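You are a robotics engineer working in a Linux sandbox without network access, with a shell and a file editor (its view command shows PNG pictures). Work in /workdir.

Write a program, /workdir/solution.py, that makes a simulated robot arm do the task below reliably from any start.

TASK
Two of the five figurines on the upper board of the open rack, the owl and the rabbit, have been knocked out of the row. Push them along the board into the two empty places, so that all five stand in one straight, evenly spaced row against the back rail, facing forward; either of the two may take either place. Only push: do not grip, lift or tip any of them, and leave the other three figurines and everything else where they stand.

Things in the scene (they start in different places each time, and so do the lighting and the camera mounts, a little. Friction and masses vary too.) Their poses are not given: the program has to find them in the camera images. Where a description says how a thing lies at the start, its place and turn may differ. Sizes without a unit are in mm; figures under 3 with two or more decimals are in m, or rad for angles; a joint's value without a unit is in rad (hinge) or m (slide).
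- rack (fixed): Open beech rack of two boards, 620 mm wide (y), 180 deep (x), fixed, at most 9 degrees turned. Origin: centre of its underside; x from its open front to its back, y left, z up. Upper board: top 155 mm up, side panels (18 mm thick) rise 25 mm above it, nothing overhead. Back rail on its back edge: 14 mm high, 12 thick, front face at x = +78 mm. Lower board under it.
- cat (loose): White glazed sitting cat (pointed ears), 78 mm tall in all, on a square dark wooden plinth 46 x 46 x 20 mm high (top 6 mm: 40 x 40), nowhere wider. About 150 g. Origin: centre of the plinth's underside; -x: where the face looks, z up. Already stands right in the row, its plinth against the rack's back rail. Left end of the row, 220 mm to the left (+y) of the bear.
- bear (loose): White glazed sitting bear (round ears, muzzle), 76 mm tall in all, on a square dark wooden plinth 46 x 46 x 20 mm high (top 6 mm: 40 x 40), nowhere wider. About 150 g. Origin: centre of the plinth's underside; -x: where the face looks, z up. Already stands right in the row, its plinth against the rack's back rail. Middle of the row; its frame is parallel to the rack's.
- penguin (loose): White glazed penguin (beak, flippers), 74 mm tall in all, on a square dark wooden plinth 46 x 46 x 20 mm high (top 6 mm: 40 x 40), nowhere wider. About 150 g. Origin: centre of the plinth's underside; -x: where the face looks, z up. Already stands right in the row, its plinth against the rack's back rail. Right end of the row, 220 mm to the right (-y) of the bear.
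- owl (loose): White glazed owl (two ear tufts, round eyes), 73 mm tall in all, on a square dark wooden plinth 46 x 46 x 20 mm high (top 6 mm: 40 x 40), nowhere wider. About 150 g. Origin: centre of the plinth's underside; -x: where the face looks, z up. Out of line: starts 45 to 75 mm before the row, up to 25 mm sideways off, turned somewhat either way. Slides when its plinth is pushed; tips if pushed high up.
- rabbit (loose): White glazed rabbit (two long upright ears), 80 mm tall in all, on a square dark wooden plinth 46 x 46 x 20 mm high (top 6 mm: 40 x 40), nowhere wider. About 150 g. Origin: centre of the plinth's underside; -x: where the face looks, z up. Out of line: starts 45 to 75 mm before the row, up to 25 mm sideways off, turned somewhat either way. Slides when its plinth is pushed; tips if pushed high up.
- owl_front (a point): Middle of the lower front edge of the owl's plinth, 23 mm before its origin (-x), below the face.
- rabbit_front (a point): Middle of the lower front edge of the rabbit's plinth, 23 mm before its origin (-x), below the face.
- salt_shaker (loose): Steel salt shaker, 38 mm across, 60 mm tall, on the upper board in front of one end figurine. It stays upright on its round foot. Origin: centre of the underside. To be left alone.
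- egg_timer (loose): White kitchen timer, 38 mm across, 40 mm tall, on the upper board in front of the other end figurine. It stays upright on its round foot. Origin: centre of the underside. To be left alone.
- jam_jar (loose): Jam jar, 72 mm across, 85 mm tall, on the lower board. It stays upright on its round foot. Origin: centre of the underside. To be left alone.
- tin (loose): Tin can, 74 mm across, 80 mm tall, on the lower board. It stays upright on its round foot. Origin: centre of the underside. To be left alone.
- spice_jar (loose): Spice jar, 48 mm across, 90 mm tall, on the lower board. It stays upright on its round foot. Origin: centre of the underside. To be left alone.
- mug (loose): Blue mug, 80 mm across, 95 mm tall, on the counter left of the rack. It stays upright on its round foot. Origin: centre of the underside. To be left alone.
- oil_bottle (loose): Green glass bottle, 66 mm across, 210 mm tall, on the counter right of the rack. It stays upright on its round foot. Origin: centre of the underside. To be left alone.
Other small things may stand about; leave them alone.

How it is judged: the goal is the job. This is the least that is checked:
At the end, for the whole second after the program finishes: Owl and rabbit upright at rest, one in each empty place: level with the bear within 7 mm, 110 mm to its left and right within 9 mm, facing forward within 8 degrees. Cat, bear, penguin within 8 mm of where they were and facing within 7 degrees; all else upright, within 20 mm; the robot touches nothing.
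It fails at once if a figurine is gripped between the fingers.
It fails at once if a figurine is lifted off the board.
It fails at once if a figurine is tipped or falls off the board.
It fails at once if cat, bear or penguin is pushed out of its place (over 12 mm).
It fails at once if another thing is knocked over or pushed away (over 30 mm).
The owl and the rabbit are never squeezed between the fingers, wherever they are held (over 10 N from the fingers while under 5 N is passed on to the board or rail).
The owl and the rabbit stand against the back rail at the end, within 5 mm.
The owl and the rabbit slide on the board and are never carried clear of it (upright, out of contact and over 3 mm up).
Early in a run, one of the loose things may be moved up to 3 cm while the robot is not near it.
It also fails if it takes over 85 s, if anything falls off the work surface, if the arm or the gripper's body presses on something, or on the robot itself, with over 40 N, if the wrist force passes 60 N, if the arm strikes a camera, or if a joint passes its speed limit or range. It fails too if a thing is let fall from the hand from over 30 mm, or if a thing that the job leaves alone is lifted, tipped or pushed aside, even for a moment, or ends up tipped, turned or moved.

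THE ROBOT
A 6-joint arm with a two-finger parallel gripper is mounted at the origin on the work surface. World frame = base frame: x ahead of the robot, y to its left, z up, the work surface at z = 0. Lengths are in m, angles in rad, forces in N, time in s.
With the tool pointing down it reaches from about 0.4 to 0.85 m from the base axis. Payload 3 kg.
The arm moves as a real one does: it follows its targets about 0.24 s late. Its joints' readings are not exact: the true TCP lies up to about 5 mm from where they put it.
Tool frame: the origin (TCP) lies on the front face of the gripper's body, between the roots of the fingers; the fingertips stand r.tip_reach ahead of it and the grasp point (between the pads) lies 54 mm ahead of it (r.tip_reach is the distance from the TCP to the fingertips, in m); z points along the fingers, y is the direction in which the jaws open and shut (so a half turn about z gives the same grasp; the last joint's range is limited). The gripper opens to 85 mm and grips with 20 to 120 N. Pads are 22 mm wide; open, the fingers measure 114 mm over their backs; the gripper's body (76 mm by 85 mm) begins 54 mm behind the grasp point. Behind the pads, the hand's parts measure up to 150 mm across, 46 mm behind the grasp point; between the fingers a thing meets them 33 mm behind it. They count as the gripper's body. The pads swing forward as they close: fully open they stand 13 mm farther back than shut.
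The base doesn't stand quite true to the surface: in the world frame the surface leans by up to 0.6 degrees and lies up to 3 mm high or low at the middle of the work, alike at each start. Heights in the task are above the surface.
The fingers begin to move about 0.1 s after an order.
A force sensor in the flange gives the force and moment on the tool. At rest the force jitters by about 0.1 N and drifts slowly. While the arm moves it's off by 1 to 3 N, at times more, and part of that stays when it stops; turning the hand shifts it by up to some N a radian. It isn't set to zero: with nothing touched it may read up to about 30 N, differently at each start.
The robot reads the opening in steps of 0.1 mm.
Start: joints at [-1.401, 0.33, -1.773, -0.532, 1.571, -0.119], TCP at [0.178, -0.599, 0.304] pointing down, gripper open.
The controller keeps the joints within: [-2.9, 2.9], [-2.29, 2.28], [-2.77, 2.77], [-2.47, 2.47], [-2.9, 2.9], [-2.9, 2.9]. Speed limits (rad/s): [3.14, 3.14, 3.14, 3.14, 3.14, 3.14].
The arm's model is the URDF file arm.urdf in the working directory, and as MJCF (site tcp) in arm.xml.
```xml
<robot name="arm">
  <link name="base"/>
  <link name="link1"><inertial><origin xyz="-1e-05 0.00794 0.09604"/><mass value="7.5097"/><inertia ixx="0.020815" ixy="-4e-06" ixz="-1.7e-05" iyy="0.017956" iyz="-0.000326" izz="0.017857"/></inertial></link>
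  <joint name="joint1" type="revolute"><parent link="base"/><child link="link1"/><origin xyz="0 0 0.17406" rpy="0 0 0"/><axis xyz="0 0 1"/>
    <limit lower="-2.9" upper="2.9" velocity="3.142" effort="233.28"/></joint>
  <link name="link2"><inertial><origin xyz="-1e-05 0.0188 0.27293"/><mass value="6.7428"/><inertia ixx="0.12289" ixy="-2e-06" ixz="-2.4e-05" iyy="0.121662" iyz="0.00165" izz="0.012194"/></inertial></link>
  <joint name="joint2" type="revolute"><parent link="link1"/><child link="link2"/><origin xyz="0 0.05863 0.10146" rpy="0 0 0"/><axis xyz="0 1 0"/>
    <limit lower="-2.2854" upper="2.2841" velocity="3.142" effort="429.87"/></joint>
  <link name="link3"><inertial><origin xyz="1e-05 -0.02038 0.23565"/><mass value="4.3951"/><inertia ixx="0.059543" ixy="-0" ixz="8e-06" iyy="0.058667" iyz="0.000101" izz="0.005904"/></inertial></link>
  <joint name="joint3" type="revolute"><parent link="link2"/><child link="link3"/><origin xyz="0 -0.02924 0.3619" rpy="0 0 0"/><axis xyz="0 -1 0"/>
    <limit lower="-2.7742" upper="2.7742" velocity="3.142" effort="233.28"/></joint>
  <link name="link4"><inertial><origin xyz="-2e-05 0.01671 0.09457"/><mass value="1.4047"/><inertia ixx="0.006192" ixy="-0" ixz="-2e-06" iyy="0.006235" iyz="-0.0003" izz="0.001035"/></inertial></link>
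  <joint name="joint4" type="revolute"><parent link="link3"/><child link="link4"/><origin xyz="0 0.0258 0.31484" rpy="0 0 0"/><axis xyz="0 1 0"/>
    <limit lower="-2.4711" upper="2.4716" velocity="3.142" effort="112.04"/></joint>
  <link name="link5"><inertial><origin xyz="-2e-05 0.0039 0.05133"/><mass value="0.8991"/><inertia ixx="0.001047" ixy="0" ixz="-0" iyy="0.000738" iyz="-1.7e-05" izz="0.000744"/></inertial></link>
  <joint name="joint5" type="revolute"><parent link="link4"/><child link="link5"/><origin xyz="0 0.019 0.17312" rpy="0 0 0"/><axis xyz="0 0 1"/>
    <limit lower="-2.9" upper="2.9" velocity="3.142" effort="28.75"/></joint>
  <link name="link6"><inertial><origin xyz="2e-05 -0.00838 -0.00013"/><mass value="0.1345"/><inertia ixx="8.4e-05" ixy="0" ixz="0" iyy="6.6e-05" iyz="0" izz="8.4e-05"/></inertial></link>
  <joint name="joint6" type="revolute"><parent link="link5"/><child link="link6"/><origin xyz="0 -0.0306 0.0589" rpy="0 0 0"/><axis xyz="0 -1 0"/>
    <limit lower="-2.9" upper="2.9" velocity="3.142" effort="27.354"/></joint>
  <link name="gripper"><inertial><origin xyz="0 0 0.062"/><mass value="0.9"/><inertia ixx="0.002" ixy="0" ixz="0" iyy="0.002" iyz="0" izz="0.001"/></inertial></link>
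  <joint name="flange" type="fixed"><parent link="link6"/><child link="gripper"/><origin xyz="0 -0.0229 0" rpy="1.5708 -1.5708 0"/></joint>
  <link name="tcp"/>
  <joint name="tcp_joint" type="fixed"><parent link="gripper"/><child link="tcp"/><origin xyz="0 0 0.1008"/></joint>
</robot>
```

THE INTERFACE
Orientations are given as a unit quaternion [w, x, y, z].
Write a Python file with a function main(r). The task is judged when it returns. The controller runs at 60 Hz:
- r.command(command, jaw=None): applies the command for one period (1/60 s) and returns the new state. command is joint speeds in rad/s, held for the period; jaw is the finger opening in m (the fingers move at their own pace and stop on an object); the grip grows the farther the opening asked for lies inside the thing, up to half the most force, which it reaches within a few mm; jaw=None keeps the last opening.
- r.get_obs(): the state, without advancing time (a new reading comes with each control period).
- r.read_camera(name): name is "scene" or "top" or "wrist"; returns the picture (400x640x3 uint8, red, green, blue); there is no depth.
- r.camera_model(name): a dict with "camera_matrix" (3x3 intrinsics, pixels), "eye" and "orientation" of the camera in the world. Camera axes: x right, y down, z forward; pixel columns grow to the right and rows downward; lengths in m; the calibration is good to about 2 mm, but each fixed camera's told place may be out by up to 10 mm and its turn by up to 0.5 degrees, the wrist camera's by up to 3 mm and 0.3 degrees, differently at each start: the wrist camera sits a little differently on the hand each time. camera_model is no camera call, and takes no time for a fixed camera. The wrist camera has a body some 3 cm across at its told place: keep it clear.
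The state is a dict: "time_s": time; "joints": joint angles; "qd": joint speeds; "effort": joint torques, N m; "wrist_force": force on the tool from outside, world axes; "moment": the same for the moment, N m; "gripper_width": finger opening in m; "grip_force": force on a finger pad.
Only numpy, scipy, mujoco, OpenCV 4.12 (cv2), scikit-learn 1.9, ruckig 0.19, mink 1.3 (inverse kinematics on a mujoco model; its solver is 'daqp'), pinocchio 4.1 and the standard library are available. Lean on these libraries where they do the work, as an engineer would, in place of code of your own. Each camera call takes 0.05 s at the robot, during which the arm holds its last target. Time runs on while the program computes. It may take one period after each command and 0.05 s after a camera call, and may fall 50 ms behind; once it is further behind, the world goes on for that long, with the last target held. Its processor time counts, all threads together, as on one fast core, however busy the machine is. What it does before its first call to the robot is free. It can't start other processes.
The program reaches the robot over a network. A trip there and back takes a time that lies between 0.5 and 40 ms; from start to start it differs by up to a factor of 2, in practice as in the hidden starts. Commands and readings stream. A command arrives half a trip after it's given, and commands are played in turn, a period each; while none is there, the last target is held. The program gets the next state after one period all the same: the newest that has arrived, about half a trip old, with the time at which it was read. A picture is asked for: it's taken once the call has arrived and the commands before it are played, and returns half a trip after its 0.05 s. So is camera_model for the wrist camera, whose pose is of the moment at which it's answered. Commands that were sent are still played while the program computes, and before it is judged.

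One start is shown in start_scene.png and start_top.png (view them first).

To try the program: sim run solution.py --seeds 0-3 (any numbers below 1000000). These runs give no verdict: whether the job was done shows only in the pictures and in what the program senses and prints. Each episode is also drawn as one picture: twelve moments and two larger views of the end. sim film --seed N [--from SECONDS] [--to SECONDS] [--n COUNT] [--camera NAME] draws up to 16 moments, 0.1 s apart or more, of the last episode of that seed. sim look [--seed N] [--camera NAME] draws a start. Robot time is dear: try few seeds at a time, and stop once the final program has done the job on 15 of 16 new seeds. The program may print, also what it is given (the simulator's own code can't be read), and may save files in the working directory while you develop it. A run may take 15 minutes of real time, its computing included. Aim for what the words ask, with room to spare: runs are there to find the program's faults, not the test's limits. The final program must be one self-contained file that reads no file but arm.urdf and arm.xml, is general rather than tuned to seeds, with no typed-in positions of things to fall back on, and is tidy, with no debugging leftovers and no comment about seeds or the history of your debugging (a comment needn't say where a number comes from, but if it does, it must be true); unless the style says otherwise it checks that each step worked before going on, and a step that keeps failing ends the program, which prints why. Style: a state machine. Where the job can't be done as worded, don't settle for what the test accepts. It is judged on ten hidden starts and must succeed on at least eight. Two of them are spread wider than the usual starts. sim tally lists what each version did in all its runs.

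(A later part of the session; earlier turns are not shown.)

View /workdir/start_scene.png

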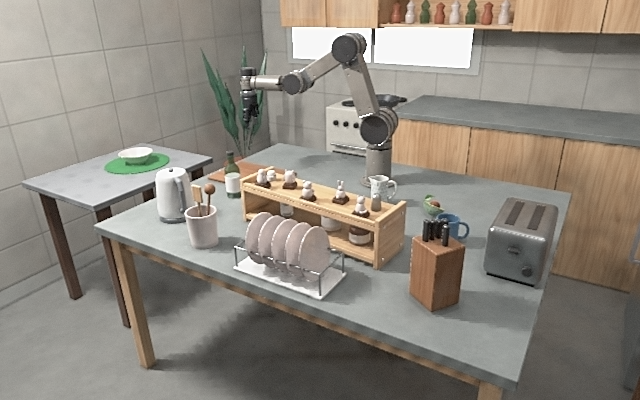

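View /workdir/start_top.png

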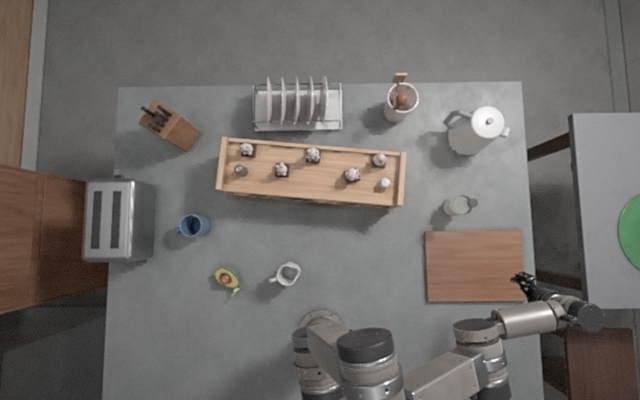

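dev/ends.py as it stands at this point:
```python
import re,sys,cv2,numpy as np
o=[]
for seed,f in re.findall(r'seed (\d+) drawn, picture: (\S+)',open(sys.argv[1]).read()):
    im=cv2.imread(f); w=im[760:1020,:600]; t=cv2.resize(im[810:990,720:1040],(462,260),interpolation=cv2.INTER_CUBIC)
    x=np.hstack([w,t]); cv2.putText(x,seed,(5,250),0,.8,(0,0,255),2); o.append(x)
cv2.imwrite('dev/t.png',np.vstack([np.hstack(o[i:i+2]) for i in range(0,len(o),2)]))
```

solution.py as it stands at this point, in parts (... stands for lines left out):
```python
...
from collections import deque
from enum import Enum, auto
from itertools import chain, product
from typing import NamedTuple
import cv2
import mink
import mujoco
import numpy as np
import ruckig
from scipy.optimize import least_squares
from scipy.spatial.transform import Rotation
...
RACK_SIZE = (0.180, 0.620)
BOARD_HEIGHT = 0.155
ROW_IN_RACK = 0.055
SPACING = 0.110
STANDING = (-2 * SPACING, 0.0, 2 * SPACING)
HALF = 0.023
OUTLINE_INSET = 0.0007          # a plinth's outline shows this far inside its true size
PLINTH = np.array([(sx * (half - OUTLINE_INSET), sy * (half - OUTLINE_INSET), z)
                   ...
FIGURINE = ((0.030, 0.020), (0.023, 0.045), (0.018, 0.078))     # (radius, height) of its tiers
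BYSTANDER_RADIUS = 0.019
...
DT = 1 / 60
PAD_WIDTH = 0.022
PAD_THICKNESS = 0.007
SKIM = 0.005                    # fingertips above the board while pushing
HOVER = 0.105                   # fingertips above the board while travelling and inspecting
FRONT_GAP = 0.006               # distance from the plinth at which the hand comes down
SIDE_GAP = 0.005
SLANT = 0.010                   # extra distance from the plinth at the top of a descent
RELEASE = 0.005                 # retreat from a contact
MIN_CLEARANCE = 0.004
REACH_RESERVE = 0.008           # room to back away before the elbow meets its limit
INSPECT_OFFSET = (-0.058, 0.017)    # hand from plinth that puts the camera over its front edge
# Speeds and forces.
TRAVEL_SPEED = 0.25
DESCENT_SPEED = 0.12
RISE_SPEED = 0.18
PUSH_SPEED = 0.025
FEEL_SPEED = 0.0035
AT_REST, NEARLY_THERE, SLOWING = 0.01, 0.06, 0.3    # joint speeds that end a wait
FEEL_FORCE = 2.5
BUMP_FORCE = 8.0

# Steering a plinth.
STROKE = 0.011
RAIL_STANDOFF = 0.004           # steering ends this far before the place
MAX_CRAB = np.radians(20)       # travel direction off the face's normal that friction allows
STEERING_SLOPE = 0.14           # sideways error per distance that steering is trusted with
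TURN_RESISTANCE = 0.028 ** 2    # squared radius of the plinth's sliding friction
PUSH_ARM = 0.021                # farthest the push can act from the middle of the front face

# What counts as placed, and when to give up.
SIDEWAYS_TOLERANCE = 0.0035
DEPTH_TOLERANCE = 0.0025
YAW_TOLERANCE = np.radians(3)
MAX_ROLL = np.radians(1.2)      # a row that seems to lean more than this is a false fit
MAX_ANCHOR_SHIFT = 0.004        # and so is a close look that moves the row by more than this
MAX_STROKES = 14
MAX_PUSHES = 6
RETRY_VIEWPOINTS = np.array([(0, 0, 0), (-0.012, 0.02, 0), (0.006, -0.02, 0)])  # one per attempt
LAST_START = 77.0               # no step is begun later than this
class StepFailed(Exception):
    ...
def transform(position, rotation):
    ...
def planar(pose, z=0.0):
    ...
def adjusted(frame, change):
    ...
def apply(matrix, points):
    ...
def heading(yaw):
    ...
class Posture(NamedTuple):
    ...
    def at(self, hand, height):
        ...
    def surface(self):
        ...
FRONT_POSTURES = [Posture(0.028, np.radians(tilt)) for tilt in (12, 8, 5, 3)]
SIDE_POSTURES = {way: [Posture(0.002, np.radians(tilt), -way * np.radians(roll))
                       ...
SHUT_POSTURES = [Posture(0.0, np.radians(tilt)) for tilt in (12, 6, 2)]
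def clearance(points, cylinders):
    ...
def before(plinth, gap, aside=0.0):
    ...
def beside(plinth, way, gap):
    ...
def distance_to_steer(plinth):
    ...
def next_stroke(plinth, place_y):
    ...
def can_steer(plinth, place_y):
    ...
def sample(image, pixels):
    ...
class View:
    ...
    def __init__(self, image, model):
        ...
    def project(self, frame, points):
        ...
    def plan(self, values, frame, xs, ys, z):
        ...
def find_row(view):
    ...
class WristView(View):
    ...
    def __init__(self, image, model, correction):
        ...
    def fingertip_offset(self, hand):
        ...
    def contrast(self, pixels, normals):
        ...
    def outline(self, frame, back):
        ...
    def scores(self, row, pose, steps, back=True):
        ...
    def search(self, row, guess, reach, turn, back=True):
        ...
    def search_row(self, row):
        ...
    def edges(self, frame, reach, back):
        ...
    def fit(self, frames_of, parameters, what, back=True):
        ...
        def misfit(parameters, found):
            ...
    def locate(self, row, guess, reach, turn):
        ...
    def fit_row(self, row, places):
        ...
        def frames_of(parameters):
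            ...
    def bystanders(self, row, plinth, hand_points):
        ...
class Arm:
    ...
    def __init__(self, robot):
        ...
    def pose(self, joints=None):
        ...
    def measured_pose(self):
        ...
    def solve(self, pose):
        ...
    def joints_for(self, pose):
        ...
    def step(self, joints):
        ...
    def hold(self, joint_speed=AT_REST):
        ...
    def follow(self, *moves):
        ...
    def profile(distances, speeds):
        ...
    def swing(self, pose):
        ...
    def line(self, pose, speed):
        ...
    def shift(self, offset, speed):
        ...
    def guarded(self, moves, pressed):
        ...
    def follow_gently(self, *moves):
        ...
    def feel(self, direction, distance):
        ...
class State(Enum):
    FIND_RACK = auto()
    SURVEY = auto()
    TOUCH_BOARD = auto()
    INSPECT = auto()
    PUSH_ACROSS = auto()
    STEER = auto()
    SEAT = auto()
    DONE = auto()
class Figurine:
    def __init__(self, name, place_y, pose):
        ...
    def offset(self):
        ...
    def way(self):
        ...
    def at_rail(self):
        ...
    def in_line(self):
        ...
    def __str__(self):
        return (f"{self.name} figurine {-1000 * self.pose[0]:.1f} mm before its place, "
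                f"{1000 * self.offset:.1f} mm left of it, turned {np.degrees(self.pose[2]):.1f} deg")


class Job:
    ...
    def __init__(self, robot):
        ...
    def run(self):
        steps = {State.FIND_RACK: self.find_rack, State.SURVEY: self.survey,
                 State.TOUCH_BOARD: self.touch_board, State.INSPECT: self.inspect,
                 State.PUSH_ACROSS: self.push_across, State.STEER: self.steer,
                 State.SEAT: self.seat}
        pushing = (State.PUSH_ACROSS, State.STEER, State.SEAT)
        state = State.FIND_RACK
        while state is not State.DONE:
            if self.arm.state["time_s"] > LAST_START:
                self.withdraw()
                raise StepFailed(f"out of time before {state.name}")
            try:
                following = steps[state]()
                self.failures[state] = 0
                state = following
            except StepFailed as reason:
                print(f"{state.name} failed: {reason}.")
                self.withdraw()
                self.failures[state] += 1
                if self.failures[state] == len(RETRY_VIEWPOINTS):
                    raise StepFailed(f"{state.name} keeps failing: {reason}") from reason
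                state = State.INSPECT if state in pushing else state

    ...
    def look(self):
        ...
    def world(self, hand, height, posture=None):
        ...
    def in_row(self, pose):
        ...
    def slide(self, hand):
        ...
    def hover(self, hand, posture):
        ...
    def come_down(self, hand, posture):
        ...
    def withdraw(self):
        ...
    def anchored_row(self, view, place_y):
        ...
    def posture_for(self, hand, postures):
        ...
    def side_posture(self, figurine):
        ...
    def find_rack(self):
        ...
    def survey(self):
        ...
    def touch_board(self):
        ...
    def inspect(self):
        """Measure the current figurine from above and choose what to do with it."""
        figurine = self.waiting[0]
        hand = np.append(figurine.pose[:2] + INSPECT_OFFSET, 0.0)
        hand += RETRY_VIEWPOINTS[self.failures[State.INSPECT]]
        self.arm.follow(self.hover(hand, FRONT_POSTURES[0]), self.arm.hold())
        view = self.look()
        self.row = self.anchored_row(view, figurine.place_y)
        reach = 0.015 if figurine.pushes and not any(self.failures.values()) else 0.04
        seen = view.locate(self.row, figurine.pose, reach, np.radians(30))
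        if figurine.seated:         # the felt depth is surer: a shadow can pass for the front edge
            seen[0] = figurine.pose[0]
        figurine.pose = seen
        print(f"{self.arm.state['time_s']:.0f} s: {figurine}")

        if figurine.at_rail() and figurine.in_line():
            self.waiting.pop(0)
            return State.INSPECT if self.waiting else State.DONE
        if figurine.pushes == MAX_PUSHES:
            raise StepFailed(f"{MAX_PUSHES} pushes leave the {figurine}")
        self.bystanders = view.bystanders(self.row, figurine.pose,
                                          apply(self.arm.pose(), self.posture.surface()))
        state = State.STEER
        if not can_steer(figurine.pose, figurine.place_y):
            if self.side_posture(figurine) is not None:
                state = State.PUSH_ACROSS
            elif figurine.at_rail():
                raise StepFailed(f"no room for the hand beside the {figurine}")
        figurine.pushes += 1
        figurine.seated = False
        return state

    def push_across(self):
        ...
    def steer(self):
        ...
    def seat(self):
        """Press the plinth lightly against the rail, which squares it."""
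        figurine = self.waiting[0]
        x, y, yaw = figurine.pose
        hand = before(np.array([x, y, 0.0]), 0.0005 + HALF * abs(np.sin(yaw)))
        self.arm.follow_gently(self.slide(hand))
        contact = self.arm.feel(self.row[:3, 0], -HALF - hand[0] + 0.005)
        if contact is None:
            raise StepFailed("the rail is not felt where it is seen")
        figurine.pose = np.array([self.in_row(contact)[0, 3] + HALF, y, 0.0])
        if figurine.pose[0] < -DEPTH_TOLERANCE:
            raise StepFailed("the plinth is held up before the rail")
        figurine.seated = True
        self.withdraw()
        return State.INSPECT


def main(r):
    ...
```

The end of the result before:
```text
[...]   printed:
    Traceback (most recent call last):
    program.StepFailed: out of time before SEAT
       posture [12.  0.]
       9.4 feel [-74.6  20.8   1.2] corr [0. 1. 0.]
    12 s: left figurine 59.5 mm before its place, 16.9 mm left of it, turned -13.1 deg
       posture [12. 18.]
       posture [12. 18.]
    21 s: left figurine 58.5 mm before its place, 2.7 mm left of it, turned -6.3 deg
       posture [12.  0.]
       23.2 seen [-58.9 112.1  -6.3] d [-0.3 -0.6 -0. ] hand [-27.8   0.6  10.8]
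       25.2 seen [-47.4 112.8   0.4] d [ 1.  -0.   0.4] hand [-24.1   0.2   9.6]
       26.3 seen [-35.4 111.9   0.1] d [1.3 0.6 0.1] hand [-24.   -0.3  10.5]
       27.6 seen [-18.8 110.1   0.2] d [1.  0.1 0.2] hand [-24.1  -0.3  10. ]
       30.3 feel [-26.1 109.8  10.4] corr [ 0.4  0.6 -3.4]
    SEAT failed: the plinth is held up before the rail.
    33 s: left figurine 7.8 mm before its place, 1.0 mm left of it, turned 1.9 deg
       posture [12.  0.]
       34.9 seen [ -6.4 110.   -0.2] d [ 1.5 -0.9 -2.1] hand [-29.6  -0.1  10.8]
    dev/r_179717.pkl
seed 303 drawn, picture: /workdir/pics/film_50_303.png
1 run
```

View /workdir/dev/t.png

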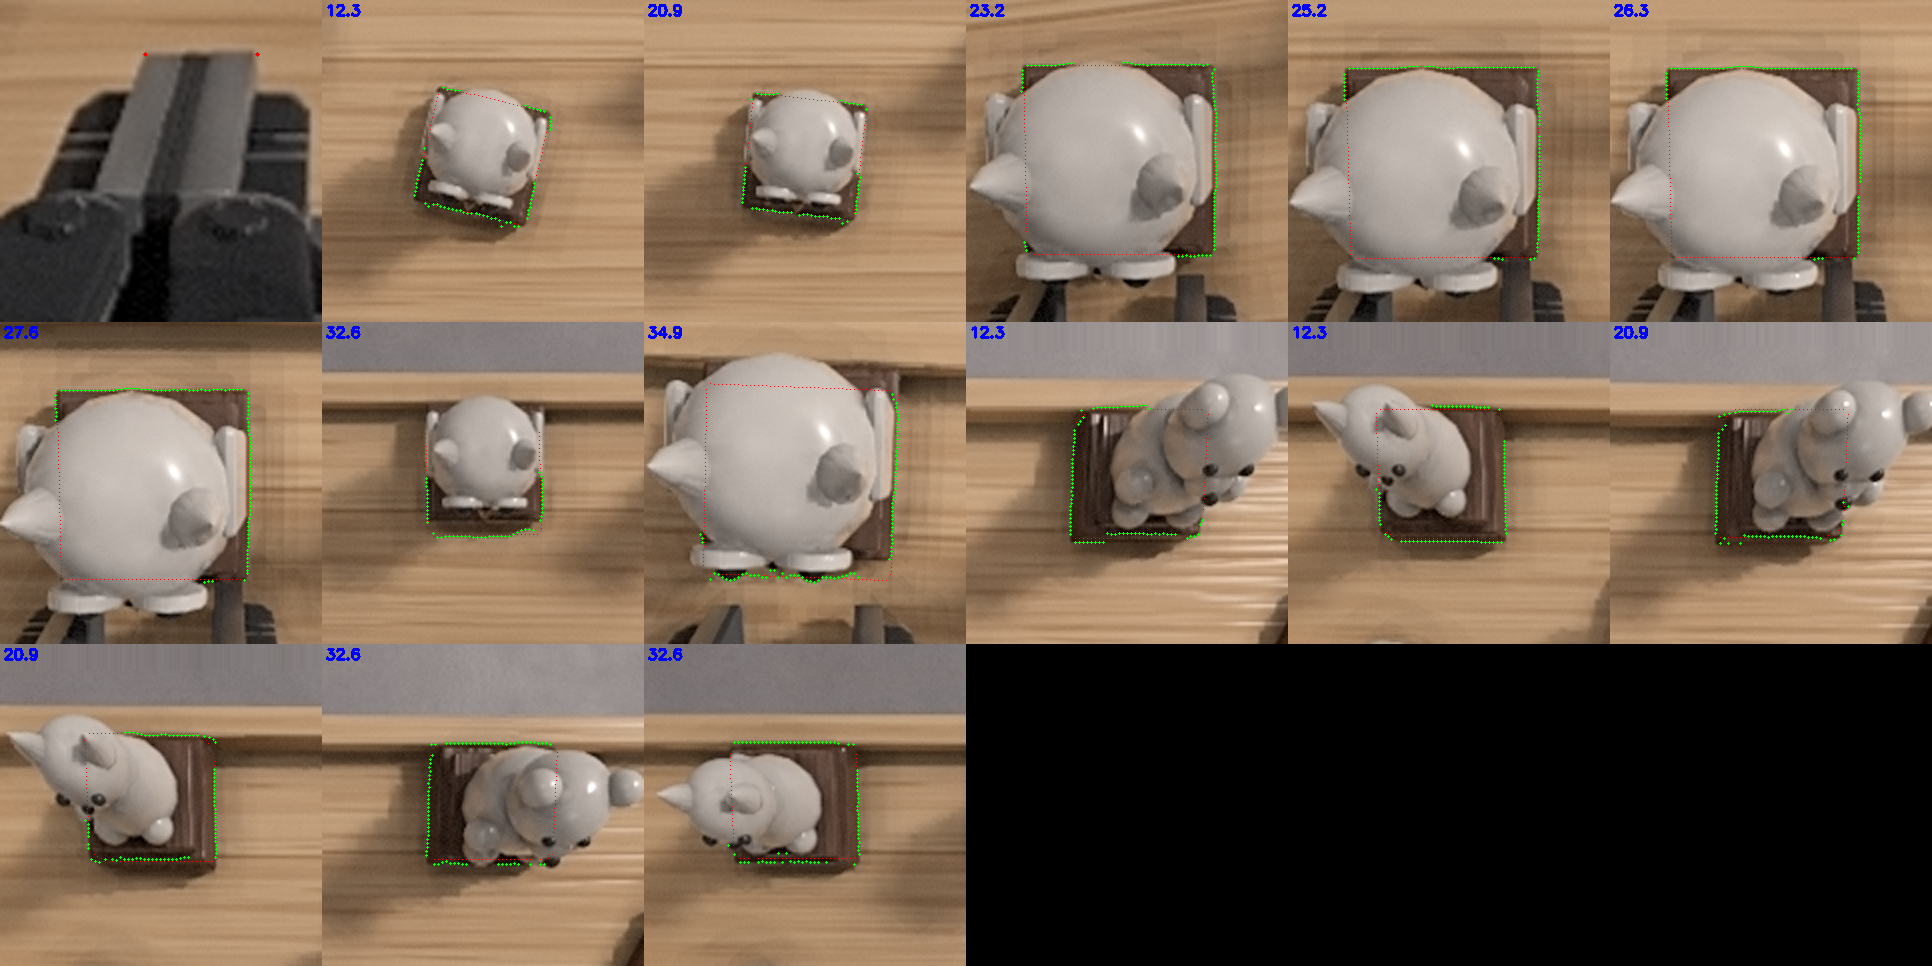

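```bash
cd /workdir; python3 - <<'E'
s=open('solution.py').read()
def rep(a,b):
    global s
    assert s.count(a)>=1,a
    s=s.replace(a,b)
def between(a,b,new):
    global s
    i=s.index(a); j=s.index(b,i); s=s[:i]+new+s[j:]
rep("FEEL_FORCE = 2.5\n","FEEL_FORCE = 3.5                # well above the force that slides a figurine\n")
rep("RAIL_STANDOFF = 0.004           # steering ends this far before the place\n","RAIL_STANDOFF = 0.007           # steering ends this far before the place\nRAIL_DOUBT = 0.005              # the rail must be felt this near to where it is seen\n")
between("        contact = self.arm.feel(self.row[:3, 0]","        self.withdraw()\n        return State.INSPECT\n\n\ndef main",'''        contact = self.arm.feel(self.row[:3, 0], -HALF - hand[0] + RAIL_DOUBT)
        if contact is None:
            raise StepFailed("the rail is not felt where it is seen")
        figurine.pose = np.array([self.in_row(contact)[0, 3] + HALF, y, 0.0])
        if figurine.pose[0] < -RAIL_DOUBT:
            raise StepFailed("the plinth is held up before the rail")
        figurine.seated = True
''')
rep("            seen[0] = figurine.pose[0]\n","            seen[0] = 0.0\n")
rep("# the felt depth is surer: a shadow can pass for the front edge","# touch is surer of the depth: a shadow can pass for the front")
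rep('''        return (f"{self.name} figurine {-1000 * self.pose[0]:.1f} mm before its place, "
                f"{1000 * self.offset:.1f} mm left of it, turned {np.degrees(self.pose[2]):.1f} deg")''','''        depth = "felt against the rail" if self.seated else f"{-1000 * self.pose[0]:.1f} mm out"
        return (f"{self.name} figurine {depth}, {1000 * self.offset:.1f} mm left of its place, "
                f"turned {np.degrees(self.pose[2]):.1f} deg")''')
open('solution.py','w').write(s)
E
python3 -m pyflakes solution.py; md5sum solution.py; sim run solution.py --seeds 303 | grep -v -e printed -e drawn;  sim run solution.py --seeds 400-407 > dev/f4.txt; grep -v -e printed -e drawn dev/f4.txt; python3 dev/ends.py dev/f4.txt
```

View /workdir/dev/t.png

```text
8df982032e97a7d822ea1694918bf7a8  solution.py
seed 303: ran (59.68 s, 0.72 s of it while the program computed)
  peaks (forces smoothed over 0.04 s; joint_speed as a share of its limit): {'wrist_N': 12.73, 'joint_speed': 0.51}
    12 s: left figurine 59.4 mm out, 17.0 mm left of its place, turned -13.1 deg
    21 s: left figurine 58.5 mm out, 2.8 mm left of its place, turned -6.2 deg
    33 s: left figurine felt against the rail, 1.1 mm left of its place, turned 1.5 deg
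    35 s: right figurine 70.6 mm out, 22.4 mm left of its place, turned -25.2 deg
    44 s: right figurine 64.9 mm out, 2.5 mm left of its place, turned -17.0 deg
    58 s: right figurine felt against the rail, -0.4 mm left of its place, turned 0.0 deg
    Done: both figurines stand in the row.
1 run
seed 400: ran (62.9 s, 0.71 s of it while the program computed)
  peaks (forces smoothed over 0.04 s; joint_speed as a share of its limit): {'wrist_N': 10.85, 'joint_speed': 0.52}
    12 s: left figurine 74.6 mm out, -20.2 mm left of its place, turned -20.7 deg
    21 s: left figurine 72.4 mm out, -0.1 mm left of its place, turned -21.4 deg
    36 s: left figurine felt against the rail, 1.4 mm left of its place, turned -0.0 deg
    38 s: right figurine 71.7 mm out, -23.9 mm left of its place, turned 24.9 deg
    46 s: right figurine 67.8 mm out, -2.8 mm left of its place, turned 15.5 deg
    62 s: right figurine felt against the rail, -1.0 mm left of its place, turned -0.2 deg
    Done: both figurines stand in the row.
seed 401: ran (57.03 s, 0.71 s of it while the program computed)
  peaks (forces smoothed over 0.04 s; joint_speed as a share of its limit): {'wrist_N': 10.69, 'joint_speed': 0.5}
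    12 s: left figurine 48.3 mm out, -22.9 mm left of its place, turned -0.5 deg
    21 s: left figurine 47.3 mm out, -0.4 mm left of its place, turned -3.6 deg
    33 s: left figurine felt against the rail, 1.5 mm left of its place, turned -0.1 deg
    34 s: right figurine 60.9 mm out, -21.9 mm left of its place, turned 8.1 deg
    43 s: right figurine 58.2 mm out, -2.0 mm left of its place, turned -0.3 deg
    56 s: right figurine felt against the rail, 1.2 mm left of its place, turned -0.3 deg
    Done: both figurines stand in the row.
seed 402: ran (48.71 s, 0.67 s of it while the program computed)
  peaks (forces smoothed over 0.04 s; joint_speed as a share of its limit): {'wrist_N': 10.88, 'joint_speed': 0.5}
    11 s: left figurine 51.3 mm out, 3.5 mm left of its place, turned 5.0 deg
    23 s: left figurine felt against the rail, 1.4 mm left of its place, turned 0.6 deg
    25 s: right figurine 74.9 mm out, 7.4 mm left of its place, turned 11.9 deg
    33 s: right figurine 74.2 mm out, 0.7 mm left of its place, turned 11.3 deg
    47 s: right figurine felt against the rail, 0.7 mm left of its place, turned 0.6 deg
    Done: both figurines stand in the row.
seed 403: ran (57.95 s, 0.69 s of it while the program computed)
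  peaks (forces smoothed over 0.04 s; joint_speed as a share of its limit): {'wrist_N': 10.37, 'joint_speed': 0.5}
    12 s: left figurine 51.9 mm out, -12.4 mm left of its place, turned -15.3 deg
    20 s: left figurine 51.2 mm out, -0.0 mm left of its place, turned -17.8 deg
    33 s: left figurine felt against the rail, 0.3 mm left of its place, turned -0.1 deg
    35 s: right figurine 58.2 mm out, 11.0 mm left of its place, turned 11.5 deg
    43 s: right figurine 56.5 mm out, 0.5 mm left of its place, turned 12.5 deg
    57 s: right figurine felt against the rail, 0.2 mm left of its place, turned 0.1 deg
    Done: both figurines stand in the row.
seed 404: ran (50.88 s, 0.68 s of it while the program computed)
  peaks (forces smoothed over 0.04 s; joint_speed as a share of its limit): {'wrist_N': 12.06, 'joint_speed': 0.5}
    12 s: left figurine 58.1 mm out, -24.7 mm left of its place, turned -5.6 deg
    21 s: left figurine 57.7 mm out, -0.2 mm left of its place, turned -5.4 deg
    34 s: left figurine felt against the rail, 1.3 mm left of its place, turned -0.3 deg
    35 s: right figurine 69.6 mm out, -5.4 mm left of its place, turned -7.8 deg
    50 s: right figurine felt against the rail, 0.8 mm left of its place, turned 0.3 deg
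    Done: both figurines stand in the row.
seed 405: ran (61.14 s, 0.69 s of it while the program computed)
  peaks (forces smoothed over 0.04 s; joint_speed as a share of its limit): {'wrist_N': 10.43, 'joint_speed': 0.49}
    12 s: left figurine 64.1 mm out, -12.8 mm left of its place, turned -25.7 deg
    20 s: left figurine 63.4 mm out, 0.3 mm left of its place, turned -28.0 deg
    35 s: left figurine felt against the rail, 1.0 mm left of its place, turned -0.5 deg
    37 s: right figurine 74.5 mm out, -21.4 mm left of its place, turned -10.5 deg
    45 s: right figurine 73.6 mm out, -1.1 mm left of its place, turned -12.2 deg
    60 s: right figurine felt against the rail, 0.7 mm left of its place, turned -0.5 deg
    Done: both figurines stand in the row.
seed 406: ran (57.58 s, 0.71 s of it while the program computed)
  peaks (forces smoothed over 0.04 s; joint_speed as a share of its limit): {'wrist_N': 10.62, 'joint_speed': 0.51}
    11 s: left figurine 62.3 mm out, 11.0 mm left of its place, turned 7.2 deg
    19 s: left figurine 61.2 mm out, 0.8 mm left of its place, turned 8.9 deg
    33 s: left figurine felt against the rail, 1.0 mm left of its place, turned 1.7 deg
    35 s: right figurine 73.4 mm out, 18.2 mm left of its place, turned -7.0 deg
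    43 s: right figurine 69.2 mm out, 1.5 mm left of its place, turned 0.2 deg
    56 s: right figurine felt against the rail, 1.0 mm left of its place, turned 0.9 deg
    Done: both figurines stand in the row.
seed 407: ran (52.87 s, 0.67 s of it while the program computed)
  peaks (forces smoothed over 0.04 s; joint_speed as a share of its limit): {'wrist_N': 11.31, 'joint_speed': 0.51}
    13 s: left figurine 57.5 mm out, 4.6 mm left of its place, turned -5.8 deg
    26 s: left figurine felt against the rail, 2.2 mm left of its place, turned 0.0 deg
    28 s: right figurine 67.2 mm out, 21.4 mm left of its place, turned -24.8 deg
    37 s: right figurine 63.5 mm out, 2.4 mm left of its place, turned -16.8 deg
    52 s: right figurine felt against the rail, -0.6 mm left of its place, turned -0.2 deg
    Done: both figurines stand in the row.
8 run
```

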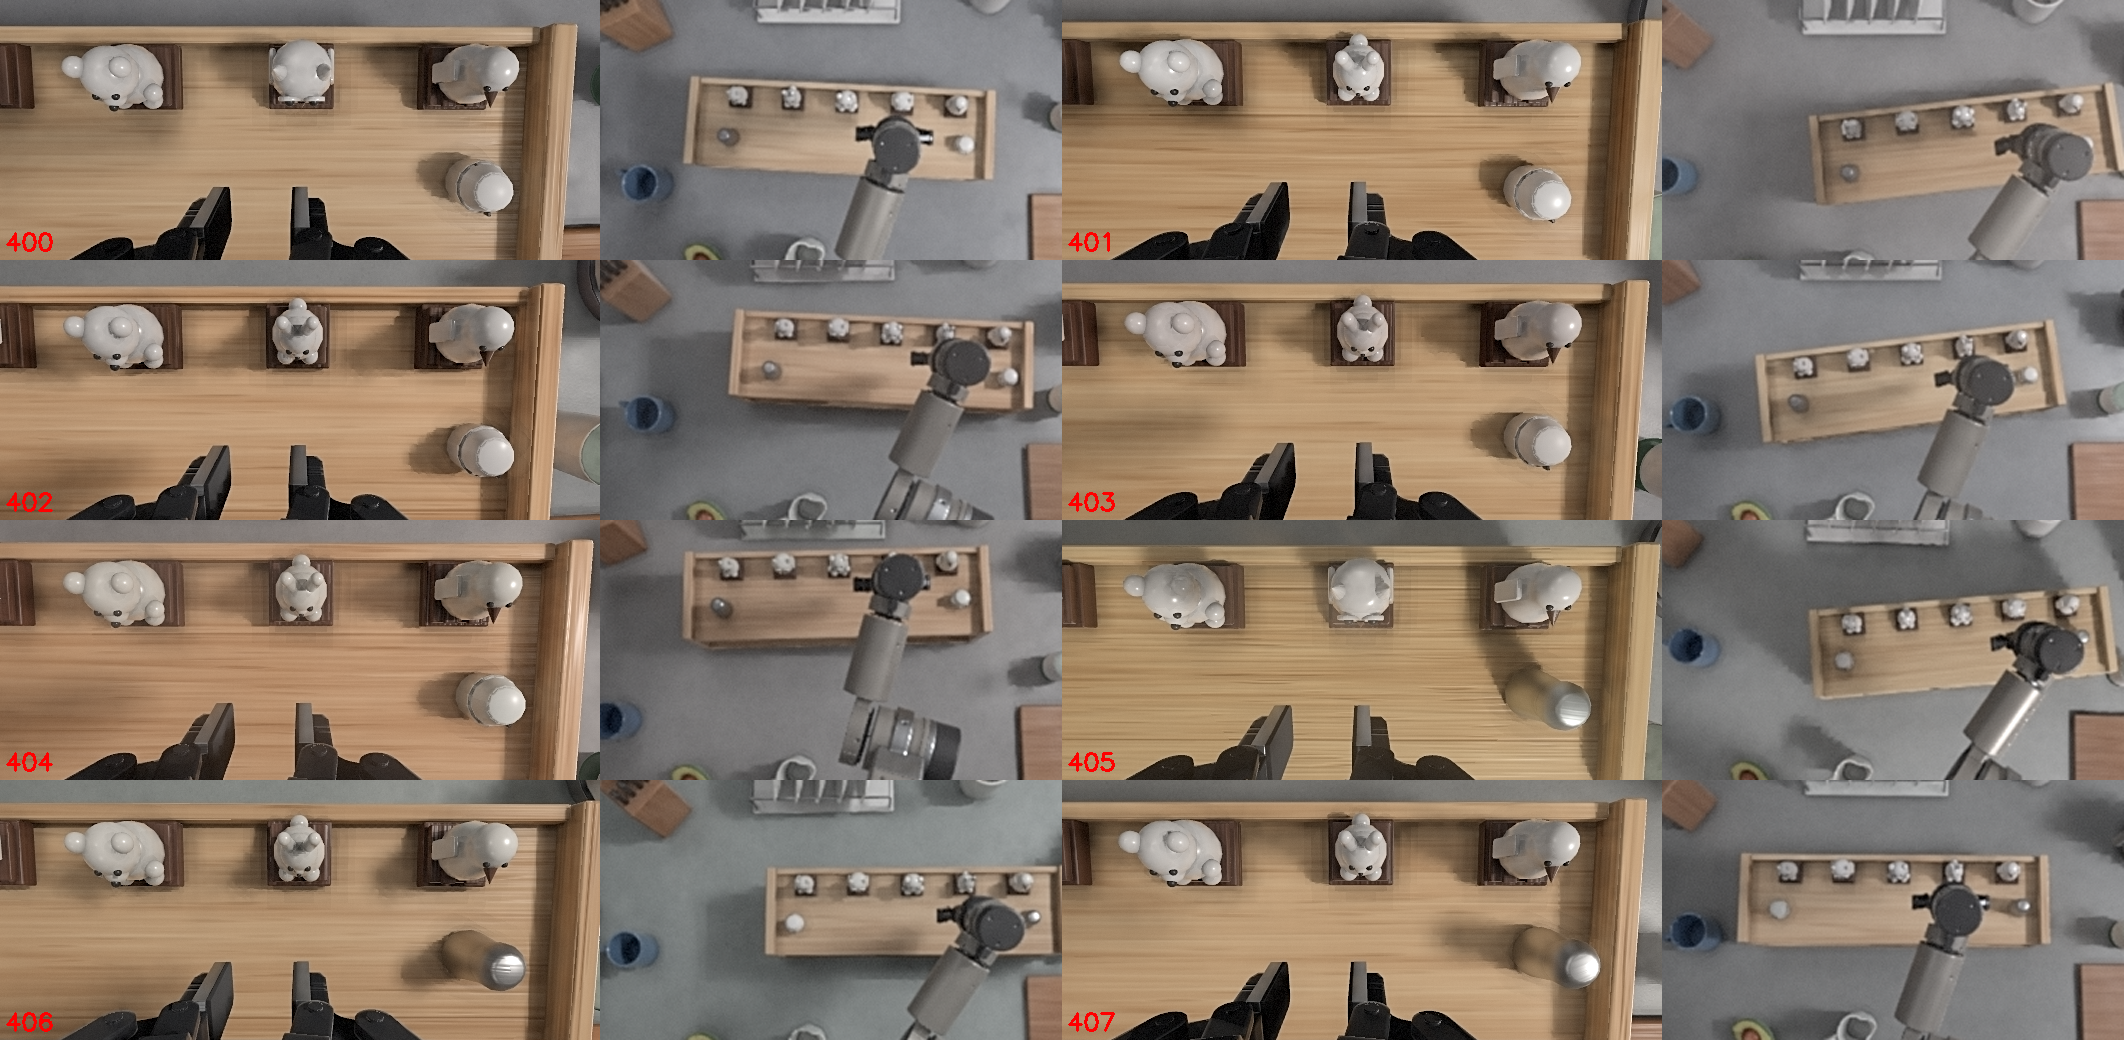

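```bash
cd /workdir; sim run solution.py --seeds 408-415 > dev/f5.txt; grep -v -e printed -e drawn dev/f5.txt; python3 dev/ends.py dev/f5.txt; md5sum solution.py; sim tally | tail -25
```

View /workdir/dev/t.png

```text
seed 408: ran (57.05 s, 0.7 s of it while the program computed)
  peaks (forces smoothed over 0.04 s; joint_speed as a share of its limit): {'wrist_N': 11.26, 'joint_speed': 0.49}
    12 s: left figurine 69.3 mm out, 16.1 mm left of its place, turned 5.2 deg
    20 s: left figurine 69.1 mm out, 1.6 mm left of its place, turned 5.0 deg
    33 s: left figurine felt against the rail, 2.0 mm left of its place, turned -0.1 deg
    35 s: right figurine 51.5 mm out, 24.3 mm left of its place, turned -15.8 deg
    44 s: right figurine 46.2 mm out, 3.2 mm left of its place, turned -5.7 deg
    56 s: right figurine felt against the rail, 1.0 mm left of its place, turned 0.3 deg
    Done: both figurines stand in the row.
seed 409: ran (50.98 s, 0.65 s of it while the program computed)
  peaks (forces smoothed over 0.04 s; joint_speed as a share of its limit): {'wrist_N': 11.52, 'joint_speed': 0.5}
    12 s: left figurine 58.6 mm out, -1.8 mm left of its place, turned -11.4 deg
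    25 s: left figurine felt against the rail, 0.9 mm left of its place, turned 0.1 deg
    27 s: right figurine 68.9 mm out, 14.3 mm left of its place, turned -15.2 deg
    35 s: right figurine 66.2 mm out, 2.0 mm left of its place, turned -8.7 deg
    50 s: right figurine felt against the rail, 0.8 mm left of its place, turned -0.2 deg
    Done: both figurines stand in the row.
seed 410: ran (61.04 s, 0.74 s of it while the program computed)
  peaks (forces smoothed over 0.04 s; joint_speed as a share of its limit): {'wrist_N': 11.37, 'joint_speed': 0.52}
    12 s: left figurine 72.4 mm out, -19.6 mm left of its place, turned -19.4 deg
    20 s: left figurine 69.9 mm out, -1.4 mm left of its place, turned -21.8 deg
    35 s: left figurine felt against the rail, 1.1 mm left of its place, turned -0.8 deg
    37 s: right figurine 67.8 mm out, 19.2 mm left of its place, turned 11.2 deg
    45 s: right figurine 66.1 mm out, 0.6 mm left of its place, turned 16.0 deg
    60 s: right figurine felt against the rail, -1.0 mm left of its place, turned 0.3 deg
    Done: both figurines stand in the row.
seed 411: ran (51.58 s, 0.67 s of it while the program computed)
  peaks (forces smoothed over 0.04 s; joint_speed as a share of its limit): {'wrist_N': 11.3, 'joint_speed': 0.5}
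    12 s: left figurine 54.2 mm out, -24.1 mm left of its place, turned -23.1 deg
    21 s: left figurine 53.6 mm out, 0.4 mm left of its place, turned -22.8 deg
    34 s: left figurine felt against the rail, 0.6 mm left of its place, turned -0.1 deg
    36 s: right figurine 74.0 mm out, 5.2 mm left of its place, turned 5.1 deg
    50 s: right figurine felt against the rail, 1.0 mm left of its place, turned -0.1 deg
    Done: both figurines stand in the row.
seed 412: ran (58.27 s, 0.7 s of it while the program computed)
  peaks (forces smoothed over 0.04 s; joint_speed as a share of its limit): {'wrist_N': 9.97, 'joint_speed': 0.52}
    13 s: left figurine 51.6 mm out, -11.4 mm left of its place, turned -8.3 deg
    21 s: left figurine 49.3 mm out, 0.6 mm left of its place, turned -9.3 deg
    33 s: left figurine felt against the rail, 0.8 mm left of its place, turned -0.0 deg
    35 s: right figurine 49.9 mm out, 11.1 mm left of its place, turned -22.2 deg
    43 s: right figurine 48.3 mm out, 2.6 mm left of its place, turned -18.4 deg
    57 s: right figurine felt against the rail, 0.2 mm left of its place, turned -0.3 deg
    Done: both figurines stand in the row.
seed 413: ran (57.58 s, 0.73 s of it while the program computed)
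  peaks (forces smoothed over 0.04 s; joint_speed as a share of its limit): {'wrist_N': 11.44, 'joint_speed': 0.52}
    12 s: left figurine 50.6 mm out, -11.6 mm left of its place, turned -16.0 deg
    20 s: left figurine 48.0 mm out, -0.5 mm left of its place, turned -17.0 deg
    33 s: left figurine felt against the rail, 1.5 mm left of its place, turned -0.0 deg
    35 s: right figurine 63.4 mm out, -23.1 mm left of its place, turned -2.6 deg
    43 s: right figurine 61.6 mm out, -0.2 mm left of its place, turned -5.0 deg
    56 s: right figurine felt against the rail, 0.2 mm left of its place, turned 0.0 deg
    Done: both figurines stand in the row.
seed 414: ran (57.22 s, 0.7 s of it while the program computed)
  peaks (forces smoothed over 0.04 s; joint_speed as a share of its limit): {'wrist_N': 11.56, 'joint_speed': 0.5}
    12 s: left figurine 55.8 mm out, -6.7 mm left of its place, turned -10.6 deg
    20 s: left figurine 55.6 mm out, 0.2 mm left of its place, turned -9.6 deg
    33 s: left figurine felt against the rail, 0.3 mm left of its place, turned -0.0 deg
    35 s: right figurine 60.3 mm out, -7.7 mm left of its place, turned 2.6 deg
    43 s: right figurine 59.2 mm out, -0.9 mm left of its place, turned -0.1 deg
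    56 s: right figurine felt against the rail, 0.2 mm left of its place, turned -0.1 deg
    Done: both figurines stand in the row.
seed 415: ran (51.0 s, 0.66 s of it while the program computed)
  peaks (forces smoothed over 0.04 s; joint_speed as a share of its limit): {'wrist_N': 11.42, 'joint_speed': 0.51}
    12 s: left figurine 73.1 mm out, 1.1 mm left of its place, turned -10.3 deg
    27 s: left figurine felt against the rail, 1.3 mm left of its place, turned -0.1 deg
    29 s: right figurine 49.7 mm out, -14.1 mm left of its place, turned 15.2 deg
    37 s: right figurine 46.2 mm out, -2.2 mm left of its place, turned 8.7 deg
    50 s: right figurine felt against the rail, 0.9 mm left of its place, turned 0.9 deg
    Done: both figurines stand in the row.
8 run
8df982032e97a7d822ea1694918bf7a8  solution.py
versions 1-5: 14 runs
version 6, dev/p3.py: 1 runs, on seeds 8; peak wrist force 3 N, highest fall 0 mm, largest shift of a thing to be left alone 0 mm
version 7, dev/run.py: 3 runs, on seeds 6-8; peak wrist force 19 N, highest fall 0 mm, largest shift of a thing to be left alone 0 mm
version 8, dev/run.py: 4 runs, on seeds 2-5; peak wrist force 10 N, highest fall 0 mm, largest shift of a thing to be left alone 0 mm
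version 9, dev/stressA.py: 1 runs, on seeds 11; peak wrist force 11 N, highest fall 0 mm, largest shift of a thing to be left alone 0 mm
version 10, dev/stressB.py: 1 runs, on seeds 4; peak wrist force 8 N, highest fall 0 mm, largest shift of a thing to be left alone 0 mm
version 11, solution.py: 6 runs, on seeds 100-105; peak wrist force 10 N, highest fall 0 mm, largest shift of a thing to be left alone 0 mm
version 12, dev/p4.py: 3 runs, on seeds 100,102,104; peak wrist force 3 N, highest fall 0 mm, largest shift of a thing to be left alone 0 mm
version 13, dev/run.py: 1 runs, on seeds 102; peak wrist force 10 N, highest fall 0 mm, largest shift of a thing to be left alone 0 mm
version 14, solution.py: 6 runs, on seeds 200-205; peak wrist force 10 N, highest fall 0 mm, largest shift of a thing to be left alone 0 mm
version 15, solution.py: 9 runs, on seeds 102,300-307; peak wrist force 14 N, highest fall 0 mm, largest shift of a thing to be left alone 0 mm
version 16, dev/run.py: 1 runs, on seeds 303; peak wrist force 14 N, highest fall 0 mm, largest shift of a thing to be left alone 0 mm
version 17, solution.py as it stands: 17 runs, on seeds 303,400-415; peak wrist force 13 N, highest fall 0 mm, largest shift of a thing to be left alone 0 mm
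```

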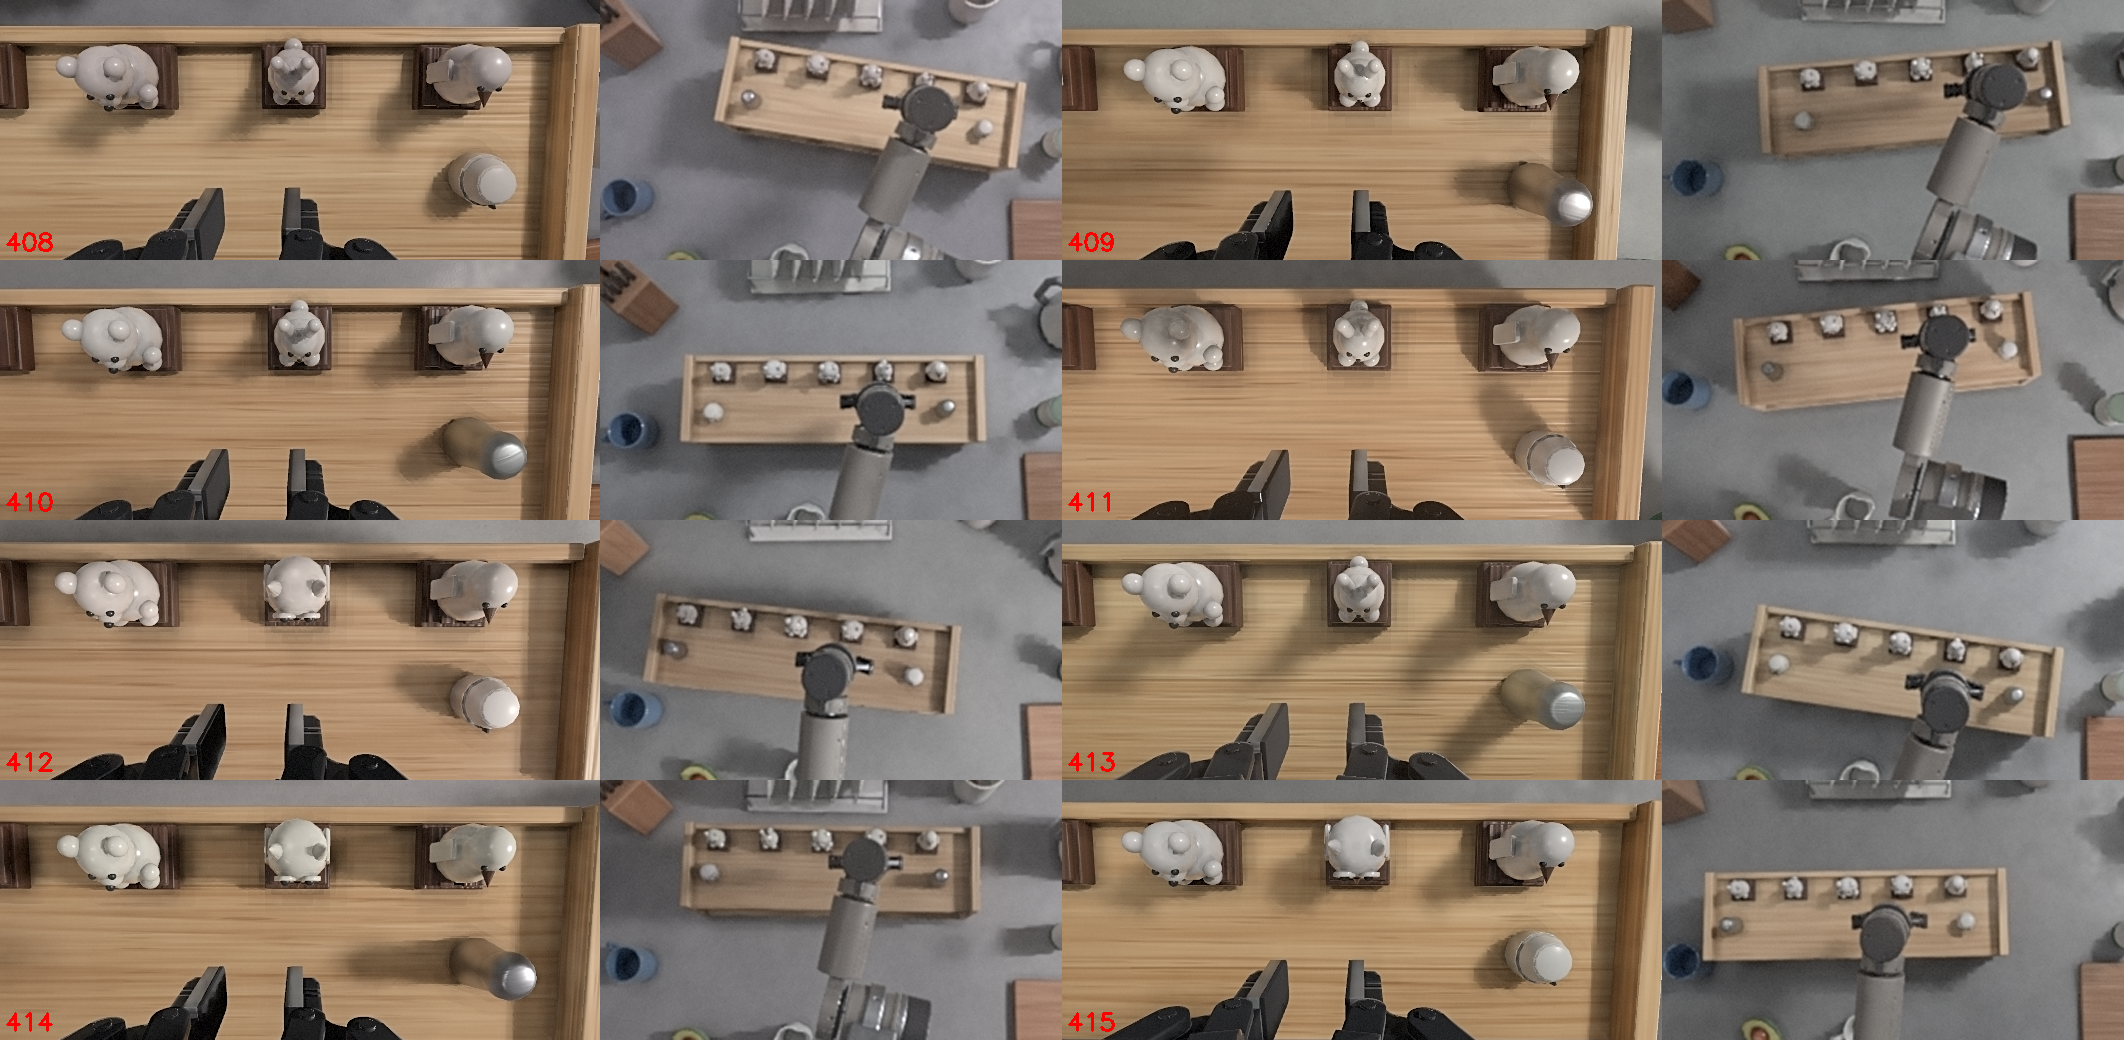

